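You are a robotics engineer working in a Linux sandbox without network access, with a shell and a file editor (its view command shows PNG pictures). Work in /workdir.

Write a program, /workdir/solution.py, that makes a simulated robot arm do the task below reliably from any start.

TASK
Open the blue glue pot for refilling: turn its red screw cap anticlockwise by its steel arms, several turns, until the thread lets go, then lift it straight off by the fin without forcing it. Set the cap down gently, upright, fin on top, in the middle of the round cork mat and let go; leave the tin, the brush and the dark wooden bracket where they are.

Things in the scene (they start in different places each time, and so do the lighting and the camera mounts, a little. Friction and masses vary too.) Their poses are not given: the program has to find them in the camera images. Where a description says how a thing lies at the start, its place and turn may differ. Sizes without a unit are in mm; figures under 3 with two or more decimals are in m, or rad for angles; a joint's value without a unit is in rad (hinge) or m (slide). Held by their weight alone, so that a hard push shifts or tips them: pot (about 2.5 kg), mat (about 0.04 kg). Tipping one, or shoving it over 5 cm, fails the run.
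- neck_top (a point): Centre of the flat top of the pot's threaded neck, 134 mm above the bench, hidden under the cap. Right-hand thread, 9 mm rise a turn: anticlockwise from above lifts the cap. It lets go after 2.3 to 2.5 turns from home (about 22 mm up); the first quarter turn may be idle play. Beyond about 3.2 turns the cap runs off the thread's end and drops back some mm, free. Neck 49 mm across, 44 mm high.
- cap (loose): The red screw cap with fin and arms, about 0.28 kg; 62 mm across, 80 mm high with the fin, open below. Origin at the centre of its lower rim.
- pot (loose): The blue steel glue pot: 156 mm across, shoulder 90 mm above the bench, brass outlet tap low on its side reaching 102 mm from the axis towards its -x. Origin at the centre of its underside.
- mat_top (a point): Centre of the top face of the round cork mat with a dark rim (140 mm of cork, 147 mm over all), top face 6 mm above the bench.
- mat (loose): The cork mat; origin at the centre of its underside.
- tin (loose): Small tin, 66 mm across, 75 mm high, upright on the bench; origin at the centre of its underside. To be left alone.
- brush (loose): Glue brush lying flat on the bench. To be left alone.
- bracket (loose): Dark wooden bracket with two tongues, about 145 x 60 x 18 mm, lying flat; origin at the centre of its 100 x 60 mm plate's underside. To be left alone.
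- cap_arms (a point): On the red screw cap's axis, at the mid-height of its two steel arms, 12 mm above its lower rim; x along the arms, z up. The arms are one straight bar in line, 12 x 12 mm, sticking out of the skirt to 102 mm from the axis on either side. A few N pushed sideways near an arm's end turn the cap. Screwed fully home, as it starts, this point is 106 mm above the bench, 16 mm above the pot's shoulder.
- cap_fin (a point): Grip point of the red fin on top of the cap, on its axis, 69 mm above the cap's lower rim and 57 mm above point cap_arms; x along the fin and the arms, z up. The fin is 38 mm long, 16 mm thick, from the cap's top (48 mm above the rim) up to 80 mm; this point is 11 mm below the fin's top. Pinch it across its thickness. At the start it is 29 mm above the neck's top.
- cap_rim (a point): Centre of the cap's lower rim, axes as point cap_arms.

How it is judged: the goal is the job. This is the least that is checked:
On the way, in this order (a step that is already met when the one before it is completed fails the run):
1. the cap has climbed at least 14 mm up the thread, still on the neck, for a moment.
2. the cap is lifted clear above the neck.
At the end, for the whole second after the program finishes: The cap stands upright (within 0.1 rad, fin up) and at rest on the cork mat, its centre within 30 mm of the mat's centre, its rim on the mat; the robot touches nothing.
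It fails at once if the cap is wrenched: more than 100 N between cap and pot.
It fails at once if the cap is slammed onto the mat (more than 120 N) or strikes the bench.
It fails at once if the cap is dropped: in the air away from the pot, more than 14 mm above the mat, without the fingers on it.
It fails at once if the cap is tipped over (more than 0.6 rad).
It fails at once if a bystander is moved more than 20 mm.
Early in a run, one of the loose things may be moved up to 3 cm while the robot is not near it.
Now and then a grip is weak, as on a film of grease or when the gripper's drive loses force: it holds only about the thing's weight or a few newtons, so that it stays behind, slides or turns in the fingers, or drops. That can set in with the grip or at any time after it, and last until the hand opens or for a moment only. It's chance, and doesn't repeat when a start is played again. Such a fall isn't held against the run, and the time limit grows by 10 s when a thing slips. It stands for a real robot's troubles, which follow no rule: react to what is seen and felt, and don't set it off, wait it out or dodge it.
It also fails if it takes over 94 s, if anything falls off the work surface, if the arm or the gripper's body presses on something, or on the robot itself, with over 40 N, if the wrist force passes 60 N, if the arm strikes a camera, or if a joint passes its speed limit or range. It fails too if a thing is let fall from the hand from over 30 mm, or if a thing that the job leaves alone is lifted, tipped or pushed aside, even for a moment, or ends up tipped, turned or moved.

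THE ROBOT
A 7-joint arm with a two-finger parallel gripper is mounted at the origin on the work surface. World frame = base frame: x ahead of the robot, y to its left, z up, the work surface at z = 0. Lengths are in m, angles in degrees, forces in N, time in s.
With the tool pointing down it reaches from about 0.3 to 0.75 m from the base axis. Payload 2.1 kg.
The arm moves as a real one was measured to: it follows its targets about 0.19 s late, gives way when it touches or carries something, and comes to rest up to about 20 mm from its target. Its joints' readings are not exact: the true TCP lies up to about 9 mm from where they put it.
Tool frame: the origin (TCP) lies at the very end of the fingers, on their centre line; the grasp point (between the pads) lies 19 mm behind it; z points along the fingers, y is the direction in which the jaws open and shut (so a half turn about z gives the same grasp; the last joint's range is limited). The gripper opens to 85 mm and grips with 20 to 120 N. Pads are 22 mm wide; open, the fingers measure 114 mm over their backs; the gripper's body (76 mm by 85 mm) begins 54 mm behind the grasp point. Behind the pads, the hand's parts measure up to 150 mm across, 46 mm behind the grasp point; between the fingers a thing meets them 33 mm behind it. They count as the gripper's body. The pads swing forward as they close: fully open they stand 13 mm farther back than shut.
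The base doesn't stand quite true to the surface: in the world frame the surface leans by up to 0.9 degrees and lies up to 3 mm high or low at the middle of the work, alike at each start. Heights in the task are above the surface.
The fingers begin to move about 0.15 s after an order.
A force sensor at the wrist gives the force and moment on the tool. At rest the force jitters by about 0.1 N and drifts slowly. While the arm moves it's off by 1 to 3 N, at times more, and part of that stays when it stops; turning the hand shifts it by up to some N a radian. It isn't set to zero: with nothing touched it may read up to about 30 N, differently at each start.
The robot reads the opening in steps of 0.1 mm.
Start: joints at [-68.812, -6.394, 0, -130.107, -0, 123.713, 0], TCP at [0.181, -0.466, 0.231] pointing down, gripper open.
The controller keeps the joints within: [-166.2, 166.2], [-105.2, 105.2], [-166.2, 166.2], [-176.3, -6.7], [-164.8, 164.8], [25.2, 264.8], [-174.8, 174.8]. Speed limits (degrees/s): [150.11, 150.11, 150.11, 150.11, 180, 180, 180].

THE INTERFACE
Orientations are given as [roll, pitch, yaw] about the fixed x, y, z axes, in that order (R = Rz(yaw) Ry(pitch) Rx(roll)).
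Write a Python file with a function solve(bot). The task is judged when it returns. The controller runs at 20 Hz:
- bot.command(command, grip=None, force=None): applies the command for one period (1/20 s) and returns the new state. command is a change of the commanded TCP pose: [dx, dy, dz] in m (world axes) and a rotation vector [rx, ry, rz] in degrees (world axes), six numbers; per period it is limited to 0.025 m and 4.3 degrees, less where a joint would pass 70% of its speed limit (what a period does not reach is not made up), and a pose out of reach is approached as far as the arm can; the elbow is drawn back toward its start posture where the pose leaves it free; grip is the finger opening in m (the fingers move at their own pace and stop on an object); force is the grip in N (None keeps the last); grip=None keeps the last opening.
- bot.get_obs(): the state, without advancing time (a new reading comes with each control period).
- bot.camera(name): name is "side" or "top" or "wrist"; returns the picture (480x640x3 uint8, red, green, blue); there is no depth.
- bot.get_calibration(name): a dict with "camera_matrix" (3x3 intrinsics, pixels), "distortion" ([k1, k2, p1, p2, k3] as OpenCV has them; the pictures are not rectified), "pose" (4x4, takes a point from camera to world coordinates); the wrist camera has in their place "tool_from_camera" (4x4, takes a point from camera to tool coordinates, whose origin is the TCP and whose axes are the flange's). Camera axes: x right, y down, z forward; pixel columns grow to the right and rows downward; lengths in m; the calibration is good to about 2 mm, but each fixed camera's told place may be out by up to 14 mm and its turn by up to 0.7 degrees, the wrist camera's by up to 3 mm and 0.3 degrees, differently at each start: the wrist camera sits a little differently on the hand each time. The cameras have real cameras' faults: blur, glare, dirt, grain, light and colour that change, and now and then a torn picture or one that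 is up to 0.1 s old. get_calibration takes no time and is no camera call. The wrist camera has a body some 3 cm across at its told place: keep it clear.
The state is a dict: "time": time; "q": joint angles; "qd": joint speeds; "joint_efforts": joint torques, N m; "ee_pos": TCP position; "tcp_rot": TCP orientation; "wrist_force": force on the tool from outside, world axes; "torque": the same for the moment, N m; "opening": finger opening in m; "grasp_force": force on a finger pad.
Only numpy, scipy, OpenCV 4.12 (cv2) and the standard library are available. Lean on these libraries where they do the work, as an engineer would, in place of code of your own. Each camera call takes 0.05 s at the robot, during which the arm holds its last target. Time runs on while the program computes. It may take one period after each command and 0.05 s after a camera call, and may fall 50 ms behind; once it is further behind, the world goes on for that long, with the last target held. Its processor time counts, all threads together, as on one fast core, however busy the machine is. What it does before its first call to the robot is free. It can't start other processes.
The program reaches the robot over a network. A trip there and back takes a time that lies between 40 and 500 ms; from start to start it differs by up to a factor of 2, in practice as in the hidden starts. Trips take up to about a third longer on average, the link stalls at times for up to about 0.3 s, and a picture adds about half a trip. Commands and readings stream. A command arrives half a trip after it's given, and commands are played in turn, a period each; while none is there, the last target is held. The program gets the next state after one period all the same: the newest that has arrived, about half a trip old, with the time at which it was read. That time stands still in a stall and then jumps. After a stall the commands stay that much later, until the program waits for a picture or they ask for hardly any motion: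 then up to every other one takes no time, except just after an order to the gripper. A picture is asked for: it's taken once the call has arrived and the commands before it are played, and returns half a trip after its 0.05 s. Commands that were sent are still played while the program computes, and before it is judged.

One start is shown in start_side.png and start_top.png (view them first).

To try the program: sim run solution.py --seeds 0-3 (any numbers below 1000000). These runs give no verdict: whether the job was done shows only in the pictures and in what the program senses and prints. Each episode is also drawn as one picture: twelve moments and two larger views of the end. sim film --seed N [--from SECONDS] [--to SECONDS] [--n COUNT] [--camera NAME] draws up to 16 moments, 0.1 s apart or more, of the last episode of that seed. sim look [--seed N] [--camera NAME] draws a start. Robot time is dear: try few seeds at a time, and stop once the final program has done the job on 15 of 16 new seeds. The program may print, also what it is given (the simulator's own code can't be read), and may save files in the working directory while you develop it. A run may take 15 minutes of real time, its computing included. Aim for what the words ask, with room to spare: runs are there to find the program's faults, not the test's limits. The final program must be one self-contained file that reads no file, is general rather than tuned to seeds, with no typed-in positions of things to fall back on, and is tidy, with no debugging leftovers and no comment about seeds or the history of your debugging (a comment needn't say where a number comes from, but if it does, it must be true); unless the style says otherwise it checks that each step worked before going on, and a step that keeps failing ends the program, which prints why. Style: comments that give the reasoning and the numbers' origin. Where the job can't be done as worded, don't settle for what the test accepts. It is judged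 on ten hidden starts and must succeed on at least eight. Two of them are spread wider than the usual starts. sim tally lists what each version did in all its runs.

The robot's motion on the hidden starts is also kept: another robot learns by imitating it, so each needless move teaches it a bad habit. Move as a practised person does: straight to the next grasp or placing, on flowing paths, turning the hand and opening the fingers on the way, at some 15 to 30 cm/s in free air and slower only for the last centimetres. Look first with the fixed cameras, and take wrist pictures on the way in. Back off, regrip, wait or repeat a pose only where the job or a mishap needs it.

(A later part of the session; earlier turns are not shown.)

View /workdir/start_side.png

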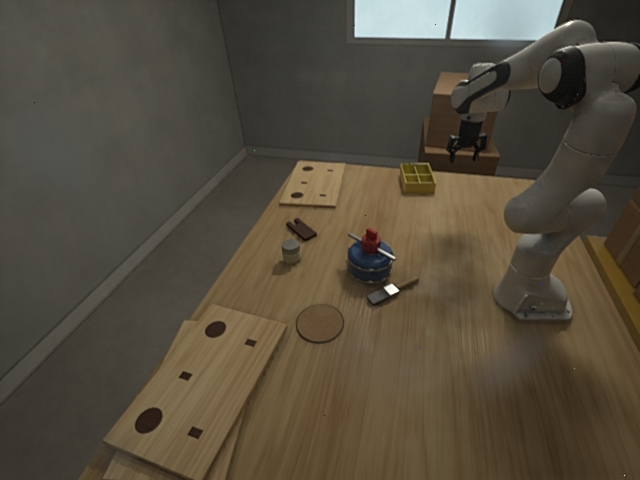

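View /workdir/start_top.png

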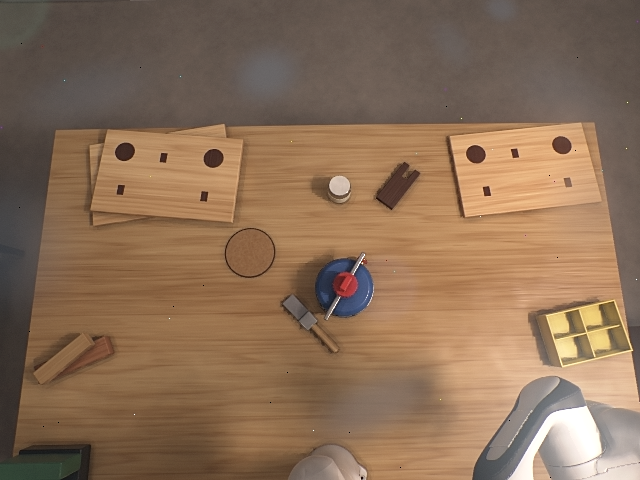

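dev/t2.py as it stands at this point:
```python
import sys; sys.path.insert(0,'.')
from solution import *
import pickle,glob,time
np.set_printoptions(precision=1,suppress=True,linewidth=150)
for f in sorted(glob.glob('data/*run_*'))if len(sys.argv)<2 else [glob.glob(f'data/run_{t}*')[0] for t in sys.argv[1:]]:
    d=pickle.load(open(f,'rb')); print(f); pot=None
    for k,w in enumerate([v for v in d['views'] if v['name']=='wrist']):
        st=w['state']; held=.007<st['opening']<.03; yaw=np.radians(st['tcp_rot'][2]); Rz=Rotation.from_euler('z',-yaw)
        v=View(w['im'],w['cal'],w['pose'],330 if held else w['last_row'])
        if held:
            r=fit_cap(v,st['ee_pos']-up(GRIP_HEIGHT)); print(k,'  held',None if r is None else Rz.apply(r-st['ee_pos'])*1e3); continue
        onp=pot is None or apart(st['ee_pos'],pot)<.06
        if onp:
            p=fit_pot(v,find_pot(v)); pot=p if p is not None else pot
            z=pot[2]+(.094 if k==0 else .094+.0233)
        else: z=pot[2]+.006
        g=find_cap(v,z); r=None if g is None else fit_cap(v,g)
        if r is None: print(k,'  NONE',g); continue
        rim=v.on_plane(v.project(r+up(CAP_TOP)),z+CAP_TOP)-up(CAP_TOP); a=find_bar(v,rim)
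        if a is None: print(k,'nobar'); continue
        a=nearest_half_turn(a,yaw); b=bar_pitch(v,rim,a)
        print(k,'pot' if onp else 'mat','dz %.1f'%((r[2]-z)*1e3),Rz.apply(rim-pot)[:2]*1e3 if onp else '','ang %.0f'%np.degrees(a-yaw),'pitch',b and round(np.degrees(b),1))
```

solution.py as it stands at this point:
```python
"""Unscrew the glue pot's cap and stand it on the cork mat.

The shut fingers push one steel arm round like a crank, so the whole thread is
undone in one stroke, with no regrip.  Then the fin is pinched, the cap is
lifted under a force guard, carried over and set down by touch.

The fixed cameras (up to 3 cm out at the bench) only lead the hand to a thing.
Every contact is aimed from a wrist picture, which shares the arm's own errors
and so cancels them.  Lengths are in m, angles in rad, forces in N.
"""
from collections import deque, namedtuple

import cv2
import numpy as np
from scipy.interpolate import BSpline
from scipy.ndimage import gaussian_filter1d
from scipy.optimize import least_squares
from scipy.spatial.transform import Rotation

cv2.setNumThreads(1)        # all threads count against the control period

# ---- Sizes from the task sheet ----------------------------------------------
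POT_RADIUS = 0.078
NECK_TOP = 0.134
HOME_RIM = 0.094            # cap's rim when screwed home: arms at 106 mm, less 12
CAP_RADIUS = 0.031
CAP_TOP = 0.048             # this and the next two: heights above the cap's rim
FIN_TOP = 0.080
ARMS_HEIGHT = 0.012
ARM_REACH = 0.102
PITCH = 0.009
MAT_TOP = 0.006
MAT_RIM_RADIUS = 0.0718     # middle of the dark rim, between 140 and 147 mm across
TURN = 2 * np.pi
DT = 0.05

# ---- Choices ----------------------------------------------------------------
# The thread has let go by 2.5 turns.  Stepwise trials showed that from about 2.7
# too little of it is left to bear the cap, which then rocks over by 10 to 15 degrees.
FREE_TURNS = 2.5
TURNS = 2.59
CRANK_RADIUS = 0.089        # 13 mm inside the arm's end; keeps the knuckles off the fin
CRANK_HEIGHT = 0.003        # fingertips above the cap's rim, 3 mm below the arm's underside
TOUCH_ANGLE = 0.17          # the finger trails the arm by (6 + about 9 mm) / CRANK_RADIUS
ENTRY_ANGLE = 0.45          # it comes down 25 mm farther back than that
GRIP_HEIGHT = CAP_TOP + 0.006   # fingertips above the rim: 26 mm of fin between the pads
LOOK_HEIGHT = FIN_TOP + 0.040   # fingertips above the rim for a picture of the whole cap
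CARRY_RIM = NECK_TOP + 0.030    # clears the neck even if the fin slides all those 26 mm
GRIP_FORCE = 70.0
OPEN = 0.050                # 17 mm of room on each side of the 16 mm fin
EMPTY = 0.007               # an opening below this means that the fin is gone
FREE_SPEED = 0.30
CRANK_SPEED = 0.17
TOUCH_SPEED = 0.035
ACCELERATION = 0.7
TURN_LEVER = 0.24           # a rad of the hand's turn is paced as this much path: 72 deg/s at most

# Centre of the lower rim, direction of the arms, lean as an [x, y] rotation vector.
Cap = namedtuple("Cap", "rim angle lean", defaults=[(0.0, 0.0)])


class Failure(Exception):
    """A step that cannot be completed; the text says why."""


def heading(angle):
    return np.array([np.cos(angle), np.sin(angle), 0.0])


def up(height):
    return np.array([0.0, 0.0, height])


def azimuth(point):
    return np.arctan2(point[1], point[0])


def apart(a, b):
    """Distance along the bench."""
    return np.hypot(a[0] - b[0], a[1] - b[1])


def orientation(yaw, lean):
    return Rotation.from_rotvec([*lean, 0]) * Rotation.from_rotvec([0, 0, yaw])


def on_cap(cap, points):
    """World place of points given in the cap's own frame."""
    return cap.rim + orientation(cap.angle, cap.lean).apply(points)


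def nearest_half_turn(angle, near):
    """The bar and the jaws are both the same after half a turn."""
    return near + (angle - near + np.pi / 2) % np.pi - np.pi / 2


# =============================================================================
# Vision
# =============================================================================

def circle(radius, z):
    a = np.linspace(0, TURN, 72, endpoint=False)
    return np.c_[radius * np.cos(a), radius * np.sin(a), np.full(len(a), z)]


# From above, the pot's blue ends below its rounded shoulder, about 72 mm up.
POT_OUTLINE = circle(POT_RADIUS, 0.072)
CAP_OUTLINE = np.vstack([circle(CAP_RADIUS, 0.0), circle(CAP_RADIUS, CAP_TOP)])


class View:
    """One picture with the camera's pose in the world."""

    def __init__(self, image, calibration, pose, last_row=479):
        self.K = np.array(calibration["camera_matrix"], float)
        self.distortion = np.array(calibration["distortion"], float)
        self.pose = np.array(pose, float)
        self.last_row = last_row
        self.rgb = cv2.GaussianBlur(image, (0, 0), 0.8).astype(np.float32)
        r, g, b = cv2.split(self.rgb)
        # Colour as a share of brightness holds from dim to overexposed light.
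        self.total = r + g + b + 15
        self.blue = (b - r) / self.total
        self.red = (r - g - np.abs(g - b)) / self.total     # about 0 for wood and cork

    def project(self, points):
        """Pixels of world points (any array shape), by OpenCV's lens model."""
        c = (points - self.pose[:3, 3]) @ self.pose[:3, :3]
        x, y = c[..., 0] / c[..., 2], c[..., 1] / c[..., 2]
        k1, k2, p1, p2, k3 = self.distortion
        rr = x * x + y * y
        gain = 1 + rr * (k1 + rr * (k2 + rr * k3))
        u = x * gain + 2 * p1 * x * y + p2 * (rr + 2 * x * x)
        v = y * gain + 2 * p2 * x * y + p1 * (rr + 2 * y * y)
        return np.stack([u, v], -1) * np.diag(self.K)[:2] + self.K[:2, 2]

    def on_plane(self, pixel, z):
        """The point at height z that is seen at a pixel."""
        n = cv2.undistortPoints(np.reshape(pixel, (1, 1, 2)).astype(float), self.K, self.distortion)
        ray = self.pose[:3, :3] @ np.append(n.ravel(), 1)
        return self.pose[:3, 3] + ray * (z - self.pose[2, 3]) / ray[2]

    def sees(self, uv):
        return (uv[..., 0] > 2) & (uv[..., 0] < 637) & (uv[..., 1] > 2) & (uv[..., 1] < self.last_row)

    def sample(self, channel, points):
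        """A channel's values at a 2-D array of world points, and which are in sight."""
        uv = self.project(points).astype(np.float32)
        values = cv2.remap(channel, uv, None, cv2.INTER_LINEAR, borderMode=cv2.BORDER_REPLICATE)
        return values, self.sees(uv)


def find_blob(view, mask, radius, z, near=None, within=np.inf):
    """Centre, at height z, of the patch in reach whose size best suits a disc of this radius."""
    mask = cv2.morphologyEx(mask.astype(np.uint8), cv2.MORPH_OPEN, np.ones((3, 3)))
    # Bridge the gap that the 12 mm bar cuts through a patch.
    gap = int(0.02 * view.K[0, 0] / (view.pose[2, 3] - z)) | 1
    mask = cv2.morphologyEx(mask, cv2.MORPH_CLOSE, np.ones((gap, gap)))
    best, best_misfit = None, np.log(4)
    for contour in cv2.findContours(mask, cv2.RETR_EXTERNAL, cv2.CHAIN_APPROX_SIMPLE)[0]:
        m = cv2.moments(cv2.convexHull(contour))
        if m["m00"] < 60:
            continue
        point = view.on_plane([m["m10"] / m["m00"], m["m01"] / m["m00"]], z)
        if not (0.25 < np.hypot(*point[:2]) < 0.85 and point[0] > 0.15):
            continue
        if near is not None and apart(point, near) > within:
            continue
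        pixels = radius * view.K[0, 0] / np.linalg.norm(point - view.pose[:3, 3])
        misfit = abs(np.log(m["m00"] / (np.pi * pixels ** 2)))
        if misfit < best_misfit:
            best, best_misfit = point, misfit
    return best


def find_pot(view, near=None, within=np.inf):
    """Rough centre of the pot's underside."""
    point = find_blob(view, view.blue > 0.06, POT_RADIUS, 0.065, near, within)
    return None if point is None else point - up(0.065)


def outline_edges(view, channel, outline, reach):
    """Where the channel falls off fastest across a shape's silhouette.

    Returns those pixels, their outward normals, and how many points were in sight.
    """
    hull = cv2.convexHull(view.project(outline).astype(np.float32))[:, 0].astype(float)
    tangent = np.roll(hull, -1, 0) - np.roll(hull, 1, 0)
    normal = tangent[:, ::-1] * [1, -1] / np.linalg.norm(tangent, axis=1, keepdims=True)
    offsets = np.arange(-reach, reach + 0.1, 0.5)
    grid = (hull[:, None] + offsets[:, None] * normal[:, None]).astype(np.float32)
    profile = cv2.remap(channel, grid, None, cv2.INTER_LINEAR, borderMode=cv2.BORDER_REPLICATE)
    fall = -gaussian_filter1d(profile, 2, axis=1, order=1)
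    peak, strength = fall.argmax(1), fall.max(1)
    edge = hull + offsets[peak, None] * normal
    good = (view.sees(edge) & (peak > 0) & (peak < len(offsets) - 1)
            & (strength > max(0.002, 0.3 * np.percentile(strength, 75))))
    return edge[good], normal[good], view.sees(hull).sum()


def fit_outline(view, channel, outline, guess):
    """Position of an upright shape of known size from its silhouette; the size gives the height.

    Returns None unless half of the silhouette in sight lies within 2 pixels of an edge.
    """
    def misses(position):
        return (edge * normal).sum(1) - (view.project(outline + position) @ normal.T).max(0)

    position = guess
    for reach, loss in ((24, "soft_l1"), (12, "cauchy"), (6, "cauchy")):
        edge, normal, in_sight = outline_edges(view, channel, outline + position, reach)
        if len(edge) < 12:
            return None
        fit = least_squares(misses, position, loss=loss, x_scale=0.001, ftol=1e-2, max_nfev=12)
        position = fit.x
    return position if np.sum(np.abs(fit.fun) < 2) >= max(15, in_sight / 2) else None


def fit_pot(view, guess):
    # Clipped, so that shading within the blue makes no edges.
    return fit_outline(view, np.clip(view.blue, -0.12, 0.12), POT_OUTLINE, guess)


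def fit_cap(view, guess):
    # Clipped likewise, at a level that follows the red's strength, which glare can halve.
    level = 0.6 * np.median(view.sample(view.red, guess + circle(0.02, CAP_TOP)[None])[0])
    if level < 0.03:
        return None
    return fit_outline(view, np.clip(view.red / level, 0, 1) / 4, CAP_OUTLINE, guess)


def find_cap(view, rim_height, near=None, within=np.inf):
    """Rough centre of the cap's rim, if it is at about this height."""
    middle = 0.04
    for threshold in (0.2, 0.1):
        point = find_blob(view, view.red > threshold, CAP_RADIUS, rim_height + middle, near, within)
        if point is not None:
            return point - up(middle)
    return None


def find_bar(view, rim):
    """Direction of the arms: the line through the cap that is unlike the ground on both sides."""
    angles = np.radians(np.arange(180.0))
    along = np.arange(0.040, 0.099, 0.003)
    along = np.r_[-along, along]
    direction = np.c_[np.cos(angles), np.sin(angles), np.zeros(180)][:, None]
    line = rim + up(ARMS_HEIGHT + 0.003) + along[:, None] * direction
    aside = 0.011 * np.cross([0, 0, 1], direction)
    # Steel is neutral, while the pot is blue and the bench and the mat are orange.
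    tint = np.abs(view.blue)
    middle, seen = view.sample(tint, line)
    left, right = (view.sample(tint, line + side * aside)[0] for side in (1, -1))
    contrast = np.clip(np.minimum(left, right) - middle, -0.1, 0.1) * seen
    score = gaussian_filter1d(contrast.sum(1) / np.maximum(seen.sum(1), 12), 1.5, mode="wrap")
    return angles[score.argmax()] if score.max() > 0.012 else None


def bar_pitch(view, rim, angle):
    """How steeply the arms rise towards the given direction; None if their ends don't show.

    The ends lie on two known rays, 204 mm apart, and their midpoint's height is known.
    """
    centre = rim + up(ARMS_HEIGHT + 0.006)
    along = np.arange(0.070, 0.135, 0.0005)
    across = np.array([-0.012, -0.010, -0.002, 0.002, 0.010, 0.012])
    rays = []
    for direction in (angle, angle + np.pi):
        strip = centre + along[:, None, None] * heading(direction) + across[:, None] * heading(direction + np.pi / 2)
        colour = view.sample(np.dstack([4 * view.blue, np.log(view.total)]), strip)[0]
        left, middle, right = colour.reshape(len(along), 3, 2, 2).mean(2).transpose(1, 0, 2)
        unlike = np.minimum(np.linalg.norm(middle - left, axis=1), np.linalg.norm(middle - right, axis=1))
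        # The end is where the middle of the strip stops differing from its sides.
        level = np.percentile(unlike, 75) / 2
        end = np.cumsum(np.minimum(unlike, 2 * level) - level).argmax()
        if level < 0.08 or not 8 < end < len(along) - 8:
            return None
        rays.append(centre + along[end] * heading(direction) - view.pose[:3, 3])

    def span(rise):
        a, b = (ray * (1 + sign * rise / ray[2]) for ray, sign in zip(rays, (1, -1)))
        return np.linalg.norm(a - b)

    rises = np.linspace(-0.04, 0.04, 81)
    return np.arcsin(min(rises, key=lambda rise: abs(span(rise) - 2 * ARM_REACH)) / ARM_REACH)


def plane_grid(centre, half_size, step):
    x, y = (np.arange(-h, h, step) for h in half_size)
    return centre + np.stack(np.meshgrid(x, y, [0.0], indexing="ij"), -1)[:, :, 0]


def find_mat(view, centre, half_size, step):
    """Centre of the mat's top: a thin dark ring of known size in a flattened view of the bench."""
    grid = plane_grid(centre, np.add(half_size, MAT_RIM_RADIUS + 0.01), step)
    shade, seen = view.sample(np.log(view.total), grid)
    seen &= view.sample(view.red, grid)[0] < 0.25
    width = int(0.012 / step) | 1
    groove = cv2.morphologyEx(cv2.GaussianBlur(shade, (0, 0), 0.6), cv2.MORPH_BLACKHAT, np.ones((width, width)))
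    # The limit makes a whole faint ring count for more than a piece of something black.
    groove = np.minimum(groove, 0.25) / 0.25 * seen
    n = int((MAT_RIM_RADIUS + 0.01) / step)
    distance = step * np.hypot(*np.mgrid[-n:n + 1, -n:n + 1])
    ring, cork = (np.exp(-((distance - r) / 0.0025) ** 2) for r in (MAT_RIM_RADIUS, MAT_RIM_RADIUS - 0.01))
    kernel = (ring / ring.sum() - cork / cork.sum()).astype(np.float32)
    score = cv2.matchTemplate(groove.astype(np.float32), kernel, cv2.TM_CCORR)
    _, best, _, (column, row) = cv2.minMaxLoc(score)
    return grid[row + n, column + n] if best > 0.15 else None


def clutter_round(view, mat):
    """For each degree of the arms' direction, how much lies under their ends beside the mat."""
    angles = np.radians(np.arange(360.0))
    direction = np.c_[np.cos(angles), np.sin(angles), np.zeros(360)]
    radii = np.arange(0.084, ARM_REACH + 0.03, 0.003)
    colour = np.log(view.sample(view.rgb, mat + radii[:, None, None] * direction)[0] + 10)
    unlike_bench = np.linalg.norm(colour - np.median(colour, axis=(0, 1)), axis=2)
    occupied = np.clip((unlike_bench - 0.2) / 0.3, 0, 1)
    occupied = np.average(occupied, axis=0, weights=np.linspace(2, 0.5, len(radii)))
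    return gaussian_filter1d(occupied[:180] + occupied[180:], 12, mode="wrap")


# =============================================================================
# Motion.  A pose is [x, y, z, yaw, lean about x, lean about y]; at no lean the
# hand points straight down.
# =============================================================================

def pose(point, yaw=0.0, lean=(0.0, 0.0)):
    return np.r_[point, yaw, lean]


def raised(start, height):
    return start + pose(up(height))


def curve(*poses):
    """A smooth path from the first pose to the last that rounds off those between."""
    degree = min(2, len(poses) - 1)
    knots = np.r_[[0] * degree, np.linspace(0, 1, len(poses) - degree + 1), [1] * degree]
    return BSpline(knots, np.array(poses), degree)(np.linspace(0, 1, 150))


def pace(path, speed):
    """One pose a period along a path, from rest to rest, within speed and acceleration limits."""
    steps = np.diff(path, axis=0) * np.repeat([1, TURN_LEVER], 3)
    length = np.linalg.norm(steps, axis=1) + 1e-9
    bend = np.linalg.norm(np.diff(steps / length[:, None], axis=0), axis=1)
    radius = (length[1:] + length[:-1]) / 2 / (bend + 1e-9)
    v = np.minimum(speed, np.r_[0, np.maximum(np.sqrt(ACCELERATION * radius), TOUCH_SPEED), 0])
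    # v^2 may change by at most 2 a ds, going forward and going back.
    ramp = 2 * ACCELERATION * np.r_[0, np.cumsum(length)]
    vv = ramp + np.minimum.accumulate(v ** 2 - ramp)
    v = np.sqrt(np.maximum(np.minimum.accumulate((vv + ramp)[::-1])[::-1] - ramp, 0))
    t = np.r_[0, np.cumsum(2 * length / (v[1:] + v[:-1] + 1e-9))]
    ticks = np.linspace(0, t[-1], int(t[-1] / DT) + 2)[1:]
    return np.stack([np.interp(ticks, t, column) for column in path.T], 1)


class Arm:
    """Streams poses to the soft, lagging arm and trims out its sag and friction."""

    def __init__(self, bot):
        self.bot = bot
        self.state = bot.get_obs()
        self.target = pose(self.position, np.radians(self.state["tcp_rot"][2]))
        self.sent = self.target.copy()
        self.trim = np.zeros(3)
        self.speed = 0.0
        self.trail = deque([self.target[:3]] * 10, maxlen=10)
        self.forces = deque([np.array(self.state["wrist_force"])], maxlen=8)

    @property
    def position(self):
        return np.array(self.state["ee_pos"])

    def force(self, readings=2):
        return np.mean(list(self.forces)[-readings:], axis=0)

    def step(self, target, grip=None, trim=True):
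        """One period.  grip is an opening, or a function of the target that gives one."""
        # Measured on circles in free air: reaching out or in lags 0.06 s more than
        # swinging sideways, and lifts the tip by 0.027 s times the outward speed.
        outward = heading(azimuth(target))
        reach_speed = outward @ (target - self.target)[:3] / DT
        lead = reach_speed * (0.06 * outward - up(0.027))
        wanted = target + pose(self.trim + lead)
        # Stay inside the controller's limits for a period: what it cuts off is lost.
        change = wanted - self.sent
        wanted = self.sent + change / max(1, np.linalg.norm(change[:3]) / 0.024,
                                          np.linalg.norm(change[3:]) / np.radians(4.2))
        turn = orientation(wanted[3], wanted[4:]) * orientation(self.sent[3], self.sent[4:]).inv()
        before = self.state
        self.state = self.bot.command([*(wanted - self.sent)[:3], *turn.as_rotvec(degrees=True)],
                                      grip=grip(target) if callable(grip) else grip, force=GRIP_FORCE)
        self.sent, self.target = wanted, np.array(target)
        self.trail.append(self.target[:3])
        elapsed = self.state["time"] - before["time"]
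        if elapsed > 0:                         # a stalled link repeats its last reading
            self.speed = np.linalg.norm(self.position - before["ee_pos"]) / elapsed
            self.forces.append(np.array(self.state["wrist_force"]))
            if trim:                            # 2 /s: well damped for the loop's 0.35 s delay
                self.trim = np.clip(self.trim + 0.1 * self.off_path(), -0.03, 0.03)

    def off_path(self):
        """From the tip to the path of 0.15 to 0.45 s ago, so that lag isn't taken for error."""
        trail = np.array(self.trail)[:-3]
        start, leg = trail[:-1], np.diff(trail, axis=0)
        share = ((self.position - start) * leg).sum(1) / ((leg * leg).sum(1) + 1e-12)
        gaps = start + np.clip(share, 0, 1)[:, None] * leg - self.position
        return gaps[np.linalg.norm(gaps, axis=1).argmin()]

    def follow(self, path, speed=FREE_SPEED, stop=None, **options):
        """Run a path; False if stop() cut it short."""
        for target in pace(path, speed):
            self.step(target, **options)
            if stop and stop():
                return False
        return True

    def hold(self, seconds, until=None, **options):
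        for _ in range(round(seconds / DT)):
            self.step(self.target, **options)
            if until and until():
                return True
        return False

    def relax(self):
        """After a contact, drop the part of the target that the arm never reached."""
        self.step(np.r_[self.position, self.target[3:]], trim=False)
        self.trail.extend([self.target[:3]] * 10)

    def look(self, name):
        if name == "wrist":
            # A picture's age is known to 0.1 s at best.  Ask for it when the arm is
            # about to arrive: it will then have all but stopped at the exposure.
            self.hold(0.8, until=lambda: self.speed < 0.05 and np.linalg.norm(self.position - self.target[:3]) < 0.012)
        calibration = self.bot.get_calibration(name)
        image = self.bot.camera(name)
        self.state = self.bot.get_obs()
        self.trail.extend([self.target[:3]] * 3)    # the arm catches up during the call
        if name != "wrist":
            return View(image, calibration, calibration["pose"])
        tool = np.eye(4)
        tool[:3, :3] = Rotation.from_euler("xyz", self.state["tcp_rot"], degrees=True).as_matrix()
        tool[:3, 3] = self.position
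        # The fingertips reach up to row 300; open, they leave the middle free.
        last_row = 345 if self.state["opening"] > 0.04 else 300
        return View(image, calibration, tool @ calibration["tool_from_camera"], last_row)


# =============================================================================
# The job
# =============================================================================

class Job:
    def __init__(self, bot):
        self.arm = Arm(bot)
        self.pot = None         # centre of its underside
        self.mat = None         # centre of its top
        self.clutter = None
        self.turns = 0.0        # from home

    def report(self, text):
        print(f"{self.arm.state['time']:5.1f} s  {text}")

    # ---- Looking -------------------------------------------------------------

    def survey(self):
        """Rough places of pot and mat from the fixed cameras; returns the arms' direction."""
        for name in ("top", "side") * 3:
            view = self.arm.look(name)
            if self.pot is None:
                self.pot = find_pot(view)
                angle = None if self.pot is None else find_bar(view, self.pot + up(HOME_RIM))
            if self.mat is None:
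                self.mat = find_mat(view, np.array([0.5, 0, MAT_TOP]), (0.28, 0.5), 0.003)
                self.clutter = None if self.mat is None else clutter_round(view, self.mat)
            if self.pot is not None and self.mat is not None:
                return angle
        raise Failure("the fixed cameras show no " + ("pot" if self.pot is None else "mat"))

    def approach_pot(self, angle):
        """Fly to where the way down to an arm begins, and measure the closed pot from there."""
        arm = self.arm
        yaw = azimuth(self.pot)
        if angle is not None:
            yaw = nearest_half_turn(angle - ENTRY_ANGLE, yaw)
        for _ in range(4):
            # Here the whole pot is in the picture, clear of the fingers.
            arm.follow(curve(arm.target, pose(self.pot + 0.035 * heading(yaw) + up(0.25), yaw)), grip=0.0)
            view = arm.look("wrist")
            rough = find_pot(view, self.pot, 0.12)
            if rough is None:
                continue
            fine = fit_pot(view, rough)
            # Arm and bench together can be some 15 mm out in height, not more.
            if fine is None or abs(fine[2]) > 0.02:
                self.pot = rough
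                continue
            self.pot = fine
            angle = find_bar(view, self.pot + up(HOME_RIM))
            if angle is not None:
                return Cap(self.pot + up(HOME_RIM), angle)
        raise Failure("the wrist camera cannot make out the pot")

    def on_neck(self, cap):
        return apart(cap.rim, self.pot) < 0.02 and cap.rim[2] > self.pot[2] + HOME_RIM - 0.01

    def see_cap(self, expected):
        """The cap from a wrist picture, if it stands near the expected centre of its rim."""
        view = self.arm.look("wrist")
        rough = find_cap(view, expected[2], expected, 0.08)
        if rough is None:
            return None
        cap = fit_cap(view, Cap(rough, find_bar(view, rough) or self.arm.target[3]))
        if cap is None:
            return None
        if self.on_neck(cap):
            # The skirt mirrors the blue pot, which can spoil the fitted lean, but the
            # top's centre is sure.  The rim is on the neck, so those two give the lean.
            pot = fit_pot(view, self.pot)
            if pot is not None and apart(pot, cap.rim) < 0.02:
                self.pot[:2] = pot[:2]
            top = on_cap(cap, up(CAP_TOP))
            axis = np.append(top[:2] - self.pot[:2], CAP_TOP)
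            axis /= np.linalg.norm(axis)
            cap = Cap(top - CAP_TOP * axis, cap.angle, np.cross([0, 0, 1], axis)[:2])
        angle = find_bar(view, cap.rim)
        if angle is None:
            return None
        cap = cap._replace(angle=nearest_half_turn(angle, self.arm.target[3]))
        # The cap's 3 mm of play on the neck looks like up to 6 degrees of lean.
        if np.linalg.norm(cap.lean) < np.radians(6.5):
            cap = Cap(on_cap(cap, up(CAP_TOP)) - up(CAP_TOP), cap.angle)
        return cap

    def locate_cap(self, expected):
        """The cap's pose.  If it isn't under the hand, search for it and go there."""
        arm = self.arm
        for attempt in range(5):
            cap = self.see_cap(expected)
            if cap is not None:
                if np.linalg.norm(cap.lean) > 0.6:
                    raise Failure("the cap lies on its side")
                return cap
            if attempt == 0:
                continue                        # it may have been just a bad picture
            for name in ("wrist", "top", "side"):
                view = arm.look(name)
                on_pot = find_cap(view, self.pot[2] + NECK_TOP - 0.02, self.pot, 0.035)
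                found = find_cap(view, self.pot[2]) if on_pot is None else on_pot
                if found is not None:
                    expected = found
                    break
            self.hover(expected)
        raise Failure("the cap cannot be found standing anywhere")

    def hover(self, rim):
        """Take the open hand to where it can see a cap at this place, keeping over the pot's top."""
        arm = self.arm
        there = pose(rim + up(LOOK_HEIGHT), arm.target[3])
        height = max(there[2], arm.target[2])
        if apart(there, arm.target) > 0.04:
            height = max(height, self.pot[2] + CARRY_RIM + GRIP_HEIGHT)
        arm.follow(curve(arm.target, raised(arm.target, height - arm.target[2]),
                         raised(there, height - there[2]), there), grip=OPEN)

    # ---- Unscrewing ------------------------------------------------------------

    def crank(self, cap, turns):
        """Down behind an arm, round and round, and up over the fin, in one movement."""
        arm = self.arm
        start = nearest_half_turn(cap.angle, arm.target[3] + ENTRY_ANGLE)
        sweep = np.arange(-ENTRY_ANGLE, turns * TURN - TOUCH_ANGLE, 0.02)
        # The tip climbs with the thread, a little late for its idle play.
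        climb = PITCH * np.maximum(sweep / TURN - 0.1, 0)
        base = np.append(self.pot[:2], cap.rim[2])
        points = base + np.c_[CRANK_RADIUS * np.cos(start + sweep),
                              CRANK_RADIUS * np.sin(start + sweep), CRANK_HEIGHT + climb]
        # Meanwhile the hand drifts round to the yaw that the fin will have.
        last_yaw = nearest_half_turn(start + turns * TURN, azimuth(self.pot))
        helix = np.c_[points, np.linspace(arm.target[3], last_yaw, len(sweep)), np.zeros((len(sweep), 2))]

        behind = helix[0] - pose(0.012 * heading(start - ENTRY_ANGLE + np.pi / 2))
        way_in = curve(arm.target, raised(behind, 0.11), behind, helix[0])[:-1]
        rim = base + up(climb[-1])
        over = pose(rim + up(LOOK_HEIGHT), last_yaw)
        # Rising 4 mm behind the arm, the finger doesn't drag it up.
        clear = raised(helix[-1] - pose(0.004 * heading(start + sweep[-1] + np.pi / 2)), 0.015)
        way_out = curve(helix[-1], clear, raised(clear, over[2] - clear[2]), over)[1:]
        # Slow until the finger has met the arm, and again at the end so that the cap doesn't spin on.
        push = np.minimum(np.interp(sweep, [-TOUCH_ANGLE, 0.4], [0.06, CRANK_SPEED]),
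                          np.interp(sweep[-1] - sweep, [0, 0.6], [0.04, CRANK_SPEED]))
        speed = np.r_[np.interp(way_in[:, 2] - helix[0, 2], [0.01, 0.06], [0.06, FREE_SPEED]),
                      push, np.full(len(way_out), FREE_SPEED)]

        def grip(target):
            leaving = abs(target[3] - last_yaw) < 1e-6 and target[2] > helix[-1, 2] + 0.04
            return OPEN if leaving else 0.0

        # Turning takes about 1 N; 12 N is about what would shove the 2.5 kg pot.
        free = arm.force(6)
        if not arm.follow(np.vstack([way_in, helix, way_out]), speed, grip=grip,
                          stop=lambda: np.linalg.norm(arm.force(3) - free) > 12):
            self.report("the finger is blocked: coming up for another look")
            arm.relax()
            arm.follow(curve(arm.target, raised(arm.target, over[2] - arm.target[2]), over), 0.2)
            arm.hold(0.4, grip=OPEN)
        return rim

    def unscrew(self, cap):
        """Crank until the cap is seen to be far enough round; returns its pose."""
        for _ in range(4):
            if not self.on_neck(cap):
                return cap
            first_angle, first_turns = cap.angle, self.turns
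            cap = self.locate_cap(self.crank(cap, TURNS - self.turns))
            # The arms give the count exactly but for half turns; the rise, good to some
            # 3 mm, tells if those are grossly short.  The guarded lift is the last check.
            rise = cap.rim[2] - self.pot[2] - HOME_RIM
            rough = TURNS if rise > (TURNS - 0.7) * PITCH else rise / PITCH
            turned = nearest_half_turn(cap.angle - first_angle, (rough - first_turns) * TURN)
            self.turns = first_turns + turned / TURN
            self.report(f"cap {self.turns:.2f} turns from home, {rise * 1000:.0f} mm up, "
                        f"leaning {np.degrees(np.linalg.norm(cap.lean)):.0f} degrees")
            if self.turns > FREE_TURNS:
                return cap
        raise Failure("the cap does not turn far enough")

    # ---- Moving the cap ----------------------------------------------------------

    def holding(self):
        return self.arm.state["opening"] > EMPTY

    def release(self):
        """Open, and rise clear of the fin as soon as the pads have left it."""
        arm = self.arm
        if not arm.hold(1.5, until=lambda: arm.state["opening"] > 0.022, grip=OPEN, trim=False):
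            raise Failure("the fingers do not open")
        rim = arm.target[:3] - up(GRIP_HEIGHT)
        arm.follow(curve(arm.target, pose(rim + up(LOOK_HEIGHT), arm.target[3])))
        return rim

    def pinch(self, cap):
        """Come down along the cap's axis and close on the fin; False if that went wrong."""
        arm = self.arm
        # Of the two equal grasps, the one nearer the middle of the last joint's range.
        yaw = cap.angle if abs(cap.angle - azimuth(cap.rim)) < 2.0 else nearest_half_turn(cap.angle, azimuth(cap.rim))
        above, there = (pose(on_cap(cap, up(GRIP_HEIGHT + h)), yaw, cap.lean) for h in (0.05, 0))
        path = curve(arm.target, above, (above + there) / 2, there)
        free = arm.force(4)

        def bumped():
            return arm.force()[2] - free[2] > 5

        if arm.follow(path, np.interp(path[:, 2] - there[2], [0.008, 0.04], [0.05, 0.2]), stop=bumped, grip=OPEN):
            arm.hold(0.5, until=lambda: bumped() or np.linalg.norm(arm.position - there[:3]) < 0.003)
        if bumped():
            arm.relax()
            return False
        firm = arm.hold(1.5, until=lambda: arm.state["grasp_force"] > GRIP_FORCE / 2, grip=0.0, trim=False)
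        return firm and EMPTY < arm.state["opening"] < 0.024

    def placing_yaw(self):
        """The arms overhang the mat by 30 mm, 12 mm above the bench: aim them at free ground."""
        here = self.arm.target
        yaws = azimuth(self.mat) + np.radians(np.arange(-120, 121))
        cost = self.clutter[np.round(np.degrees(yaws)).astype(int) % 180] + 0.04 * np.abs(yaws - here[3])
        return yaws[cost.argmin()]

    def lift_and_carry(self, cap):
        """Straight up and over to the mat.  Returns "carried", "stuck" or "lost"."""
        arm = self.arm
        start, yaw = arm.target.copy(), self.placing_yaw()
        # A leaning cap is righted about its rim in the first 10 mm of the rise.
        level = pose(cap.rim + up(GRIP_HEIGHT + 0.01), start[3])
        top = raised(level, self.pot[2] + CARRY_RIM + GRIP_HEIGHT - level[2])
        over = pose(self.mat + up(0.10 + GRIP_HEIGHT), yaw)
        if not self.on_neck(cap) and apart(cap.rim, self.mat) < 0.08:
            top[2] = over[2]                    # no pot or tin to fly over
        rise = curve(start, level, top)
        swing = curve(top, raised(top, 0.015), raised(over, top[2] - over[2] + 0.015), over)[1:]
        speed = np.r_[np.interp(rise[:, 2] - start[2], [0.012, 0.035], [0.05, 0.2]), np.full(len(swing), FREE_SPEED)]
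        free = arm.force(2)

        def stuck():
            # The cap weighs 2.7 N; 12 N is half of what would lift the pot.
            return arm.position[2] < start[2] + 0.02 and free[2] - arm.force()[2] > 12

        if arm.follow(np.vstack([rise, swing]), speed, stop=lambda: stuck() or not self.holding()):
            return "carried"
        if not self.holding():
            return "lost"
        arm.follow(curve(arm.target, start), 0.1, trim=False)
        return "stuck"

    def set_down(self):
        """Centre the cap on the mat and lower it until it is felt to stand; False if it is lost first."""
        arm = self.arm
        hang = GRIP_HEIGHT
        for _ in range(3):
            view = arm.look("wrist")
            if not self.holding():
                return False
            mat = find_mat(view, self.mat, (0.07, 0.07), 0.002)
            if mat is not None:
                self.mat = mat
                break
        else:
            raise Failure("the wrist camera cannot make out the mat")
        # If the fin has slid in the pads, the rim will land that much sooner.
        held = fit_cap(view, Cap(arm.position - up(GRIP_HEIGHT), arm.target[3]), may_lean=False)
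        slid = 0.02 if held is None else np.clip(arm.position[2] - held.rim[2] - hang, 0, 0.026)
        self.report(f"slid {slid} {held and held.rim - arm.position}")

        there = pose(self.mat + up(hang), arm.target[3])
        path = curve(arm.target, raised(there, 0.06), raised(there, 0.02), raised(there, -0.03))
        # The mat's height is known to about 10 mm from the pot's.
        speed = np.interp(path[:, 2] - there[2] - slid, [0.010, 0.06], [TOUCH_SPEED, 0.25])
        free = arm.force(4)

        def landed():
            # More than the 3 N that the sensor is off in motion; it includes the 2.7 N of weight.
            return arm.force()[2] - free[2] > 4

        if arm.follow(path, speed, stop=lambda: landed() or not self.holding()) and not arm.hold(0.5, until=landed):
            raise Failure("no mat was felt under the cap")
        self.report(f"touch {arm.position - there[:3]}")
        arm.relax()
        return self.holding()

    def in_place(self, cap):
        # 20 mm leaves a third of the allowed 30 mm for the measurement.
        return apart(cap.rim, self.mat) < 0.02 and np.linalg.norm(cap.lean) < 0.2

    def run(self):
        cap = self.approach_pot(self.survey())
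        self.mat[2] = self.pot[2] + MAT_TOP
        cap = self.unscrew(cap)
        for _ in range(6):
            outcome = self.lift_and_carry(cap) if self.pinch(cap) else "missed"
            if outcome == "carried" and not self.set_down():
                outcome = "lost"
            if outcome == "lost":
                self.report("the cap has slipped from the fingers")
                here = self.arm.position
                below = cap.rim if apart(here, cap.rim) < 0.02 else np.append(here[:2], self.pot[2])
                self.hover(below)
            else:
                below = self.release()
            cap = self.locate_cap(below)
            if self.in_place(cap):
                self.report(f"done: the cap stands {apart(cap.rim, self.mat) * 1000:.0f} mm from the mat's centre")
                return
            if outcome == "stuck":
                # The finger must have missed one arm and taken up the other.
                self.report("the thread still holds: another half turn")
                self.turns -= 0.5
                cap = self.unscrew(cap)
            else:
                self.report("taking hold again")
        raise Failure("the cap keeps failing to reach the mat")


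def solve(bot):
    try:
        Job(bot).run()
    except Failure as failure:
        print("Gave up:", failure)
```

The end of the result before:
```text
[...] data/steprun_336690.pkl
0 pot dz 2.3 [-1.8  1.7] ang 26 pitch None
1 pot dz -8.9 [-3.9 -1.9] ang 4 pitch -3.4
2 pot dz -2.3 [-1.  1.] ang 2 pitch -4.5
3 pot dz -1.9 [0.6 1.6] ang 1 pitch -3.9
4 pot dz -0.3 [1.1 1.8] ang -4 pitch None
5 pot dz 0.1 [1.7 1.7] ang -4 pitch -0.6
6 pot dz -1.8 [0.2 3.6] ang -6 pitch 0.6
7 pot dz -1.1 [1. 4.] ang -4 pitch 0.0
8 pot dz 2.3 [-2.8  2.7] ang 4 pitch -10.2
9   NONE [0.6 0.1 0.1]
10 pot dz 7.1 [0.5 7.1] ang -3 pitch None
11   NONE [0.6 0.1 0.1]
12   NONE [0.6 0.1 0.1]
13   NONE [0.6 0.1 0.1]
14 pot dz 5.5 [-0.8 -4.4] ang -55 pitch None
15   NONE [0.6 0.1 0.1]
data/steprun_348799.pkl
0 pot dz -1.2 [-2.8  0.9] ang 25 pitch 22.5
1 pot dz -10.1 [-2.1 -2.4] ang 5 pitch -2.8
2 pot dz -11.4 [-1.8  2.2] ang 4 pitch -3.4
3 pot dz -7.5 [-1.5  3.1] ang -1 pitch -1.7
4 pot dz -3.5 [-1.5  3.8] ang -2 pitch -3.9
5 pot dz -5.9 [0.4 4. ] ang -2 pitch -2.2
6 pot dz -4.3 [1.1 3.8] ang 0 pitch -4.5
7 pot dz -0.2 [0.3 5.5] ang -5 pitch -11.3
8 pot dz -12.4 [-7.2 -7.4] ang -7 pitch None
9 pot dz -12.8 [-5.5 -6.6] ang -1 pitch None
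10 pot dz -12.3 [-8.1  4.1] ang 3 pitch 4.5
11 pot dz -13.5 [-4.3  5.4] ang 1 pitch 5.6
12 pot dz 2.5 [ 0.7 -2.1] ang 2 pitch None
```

```bash
cd /workdir; python3 - <<'E'
exec(open('dev/ed.py').read())
between('def bar_pitch','def plane_grid','''def bar_shortfall(view, rim, angle):
    """How far the arm pointing away from the camera ends below where a level cap at rim would have it.

    The near end is almost straight under the camera, so its height hardly shows;
    the far end is seen aslant, and the bar's known length says how far down
    that ray it lies.  None if the ends don't show.
    """
    centre = rim + up(ARMS_HEIGHT + 0.006)
    along = np.arange(0.065, 0.135, 0.0005)
    across = np.array([-0.014, -0.012, -0.002, 0.002, 0.012, 0.014])
    channels = np.dstack([4 * view.blue, np.log(view.total)])
    ends = []
    for direction in (angle, angle + np.pi):
        line = centre + along[:, None] * heading(direction)
        colour = view.sample(channels, line[:, None] + across[:, None] * heading(direction + np.pi / 2))[0]
        left, middle, right = colour.reshape(len(along), 3, 2, 2).mean(2).transpose(1, 0, 2)
        unlike = np.minimum(np.linalg.norm(middle - left, axis=1), np.linalg.norm(middle - right, axis=1))
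        # The end is where the middle of the strip stops differing from its sides.
        level = np.percentile(unlike, 80) / 2
        end = np.cumsum(np.minimum(unlike, 2 * level) - level).argmax()
        if level < 0.08 or not 8 < end < len(along) - 8:
            return None
        ends.append(line[end])
    far, near = ends
    ray = far - view.pose[:3, 3]
    # On level caps the bevelled bar measures 201 mm this way.
    return (0.201 - np.linalg.norm(far - near)) * -ray[2] / (ray @ heading(angle))


''')
rep("TURNS = 2.59\n","TURNS = 2.58\nLEVEL_TURNS = 2.65\n")
rep("GRIP_HEIGHT = CAP_TOP + 0.006   # fingertips above the rim: 26 mm","GRIP_HEIGHT = CAP_TOP + 0.005   # fingertips above the rim: 27 mm")
rep("all those 26 mm","all those 27 mm")
between("        # Measured on circles","        wanted = target","""        # Fitted to moves in free air: reaching out or in lags 0.06 s more than swinging
        # sideways, and reach and height each spill into the other by about 0.027 s of speed.
        outward = heading(azimuth(target))
        velocity = (target - self.target)[:3] / DT
        lead = (outward @ velocity) * (0.06 * outward - up(0.027)) - 0.027 * velocity[2] * outward
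""")
between("            if trim:  ","    def off_path","""            if trim:
                # 2 /s is well damped for the loop's 0.35 s delay.  Errors at speed
                # pass by themselves, so they are given less weight.
                gain = 0.1 / (1 + (self.speed / 0.12) ** 2)
                self.trim = np.clip(self.trim + gain * self.off_path(), -0.03, 0.03)

""")
rep("self.trim = np.zeros(3)","self.trim = up(0.004)                   # the arm hangs 3 to 8 mm below its target")
between("        # The fingertips reach up","        return View(image, calibration, tool","""        # Shut, the fingertips reach up to row 300; parted, they leave the cap's sides free.
        last_row = 330 if self.state["opening"] > EMPTY else 300
""")
between("    def see_cap","    def hover",'''    def see_cap(self, expected):
        """The cap from a wrist picture, if it stands near the expected centre of its rim."""
        view, yaw = self.arm.look("wrist"), self.arm.target[3]
        seat = self.pot + up(HOME_RIM + PITCH * self.turns)
        if find_cap(view, seat[2], seat, 0.03) is not None:
            # The neck keeps the rim within 3 mm of the pot's axis, and the pot's outline
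            # is surer than the cap's, whose skirt mirrors the blue.
            pot = fit_pot(view, self.pot)
            if pot is not None and abs(pot[2] - self.pot[2]) < 0.008:
                self.pot[:2] = seat[:2] = pot[:2]
            angle = find_bar(view, seat)
            if angle is None:
                return None
            angle = nearest_half_turn(angle, yaw)
            # The bar's ends tell their height only if it points away from the camera.
            shortfall = bar_shortfall(view, seat, angle) if abs(angle - yaw) < 0.7 else None
            # Less than 9 mm (5 degrees) is within the measurement's scatter.
            if shortfall is None or abs(shortfall) < 0.009:
                return Cap(seat, angle)
            return Cap(seat, angle, np.clip(shortfall / ARM_REACH, -0.26, 0.26) * heading(angle + np.pi / 2)[:2])

        rough = find_cap(view, expected[2], expected, 0.08)
        rim = None if rough is None else fit_cap(view, rough)
        if rim is None:
            return None
        # The fitted height is good to 10 mm: enough to tell what the cap stands on.
        on_shoulder = rim[2] - self.pot[2] > SHOULDER / 2
        support = SHOULDER if on_shoulder else MAT_TOP * (apart(rim, self.mat) < MAT_RIM_RADIUS)
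        rim = view.on_plane(view.project(rim + up(CAP_TOP)), self.pot[2] + support + CAP_TOP) - up(CAP_TOP)
        angle = find_bar(view, rim)
        return None if angle is None else Cap(rim, nearest_half_turn(angle, yaw))

    def locate_cap(self, expected):
        """The cap's pose.  If it isn't under the hand, search for it and go there."""
        for attempt in range(5):
            if attempt > 1:                     # the first miss may be just a bad picture
                expected = self.search(expected)
                self.hover(expected)
            cap = self.see_cap(expected)
            if cap is not None:
                return cap
        raise Failure("the cap cannot be found standing anywhere")

    def search(self, expected):
        for name in ("wrist", "top", "side"):
            view = self.arm.look(name)
            found = find_cap(view, self.pot[2] + NECK_TOP - 0.02, self.pot, 0.045)
            if found is None:
                found = find_cap(view, self.pot[2])
            if found is not None:
                return found
        return expected

''')
rep("NECK_TOP = 0.134\n","SHOULDER = 0.090\nNECK_TOP = 0.134\n")
rep("return apart(cap.rim, self.pot) < 0.02 and cap.rim[2] > self.pot[2] + HOME_RIM - 0.01","return apart(cap.rim, self.pot) < 0.02")
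between("    def unscrew","    # ---- Moving the cap",'''    def unscrew(self, cap):
        """Crank until the cap is seen to be far enough round; returns its pose."""
        for _ in range(4):
            first_angle, first_turns = cap.angle, self.turns
            rim = self.crank(cap, TURNS - first_turns)
            self.turns = TURNS
            cap = self.locate_cap(rim)
            if not self.on_neck(cap):
                return cap
            # The arms' direction gives the count exactly, but for whole half turns.
            turned = nearest_half_turn(cap.angle - first_angle, (TURNS - first_turns) * TURN)
            if first_turns + turned / TURN < LEVEL_TURNS:
                # Here the thread keeps the cap level, so what looks like a lean is missing height.
                missing = max(0.0, cap.lean @ heading(cap.angle + np.pi / 2)[:2]) * ARM_REACH
                turned = nearest_half_turn(turned, turned - missing / PITCH * TURN)
                cap = Cap(cap.rim, cap.angle)
            self.turns = max(0.0, first_turns + turned / TURN)
            cap = cap._replace(rim=self.pot + up(HOME_RIM + PITCH * self.turns))
            self.report(f"the cap is {self.turns:.2f} turns from home")
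            if self.turns > FREE_TURNS:
                return cap
        raise Failure("the cap does not turn far enough")

''')
between("        def bumped():","    def placing_yaw",'''        def bumped():
            # Touching the cap's top in the last millimetres does no harm; higher up it is a miss.
            return arm.force()[2] - free[2] > 5 and arm.position[2] > there[2] + 0.01

        def arrived():
            # The pads need 0.4 s to reach the fin, in which the hand finishes settling.
            return apart(arm.position, there) < 0.005 and arm.position[2] < there[2] + 0.008

        if arm.follow(path, np.interp(path[:, 2] - there[2], [0.008, 0.04], [0.05, 0.2]), stop=bumped, grip=OPEN):
            arm.hold(1.0, until=lambda: bumped() or arrived())
        if bumped():
            arm.relax()
            return False
        arm.hold(0.4, until=lambda: arm.state["grasp_force"] > 2, grip=0.0)
        firm = arm.hold(1.2, until=lambda: arm.state["grasp_force"] > GRIP_FORCE / 2, grip=0.0, trim=False)
        return firm and EMPTY < arm.state["opening"] < 0.024

''')
between("        held = fit_cap","        there = pose(self.mat",'''        rim = fit_cap(view, arm.position - up(GRIP_HEIGHT))
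        slid = 0.02 if rim is None else np.clip(arm.position[2] - rim[2] - GRIP_HEIGHT, 0, 0.027)
        self.report(f"slid {slid}")

''')
rep("        hang = GRIP_HEIGHT\n","");rep("up(hang)","up(GRIP_HEIGHT)")
rep(" < 0.02 and np.linalg.norm(cap.lean) < 0.2"," < 0.02")
rep('''            if outcome == "stuck":''','''            if outcome == "stuck" and self.on_neck(cap):''')
rep('''                cap = self.unscrew(cap)
            else''','''                cap = self.unscrew(Cap(cap.rim - up(PITCH / 2), cap.angle))
            else''')
save()
E
cat > dev/t3.py <<'E'
import sys; sys.path.insert(0,'.')
from solution import *
import pickle,glob,time
np.set_printoptions(precision=1,suppress=True,linewidth=150)
T={'336690':[0,2.308,2.417,2.497,2.544,2.589,2.631,2.678]+[2.7]*9,'348799':[0,2.311,2.425,2.503,2.556,2.606,2.661]+[2.7]*9}
for f in sorted(glob.glob('data/*run_*')):
    d=pickle.load(open(f,'rb')); pot=None; out=[]
    for k,w in enumerate([v for v in d['views'] if v['name']=='wrist']):
        st=w['state']; yaw=np.radians(st['tcp_rot'][2]); v=View(w['im'],w['cal'],w['pose'],330 if k else 300)
        if k==0: pot=fit_pot(v,find_pot(v)); continue
        if apart(st['ee_pos'],pot)>.06 or st['opening']<.04: continue
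        p=fit_pot(v,pot); seat=(np.r_[p[:2],pot[2]] if p is not None else pot)+up(.094+.009*(T[f[-10:-4]][k] if 'step' in f else 2.59))
        if 'step' in f: seat[2]+=p[2]-pot[2]
        g=find_cap(v,seat[2],seat,.03); a=find_bar(v,seat); b=a is not None and bar_shortfall(v,seat,nearest_half_turn(a,yaw))
        out.append(f"{'' if g is not None else 'NOBLOB'}{'' if p is not None else 'NOPOT'} {b and round(b*1e3,1)}")
    print(f,out)
E
python3 dev/t3.py
```

```text
data/run_318454.pkl [' 1.3']
data/run_336690.pkl [' 0.7', ' 1.3']
data/run_346063.pkl [' -0.0']
data/steprun_336690.pkl [' -2.0', ' 8.8', ' 1.4', ' None', ' -0.7', ' -3.4', ' -2.7', ' 13.3', ' 13.8', ' 15.7', ' None', ' None', ' 24.9', ' 23.4', ' 25.4']
data/steprun_348799.pkl [' -0.7', ' -0.0', ' -0.7', ' 2.2', ' -0.0', ' 4.9', ' 19.3', ' -6.5', ' -6.7', ' -7.5', ' -8.6', ' 28.6']
```

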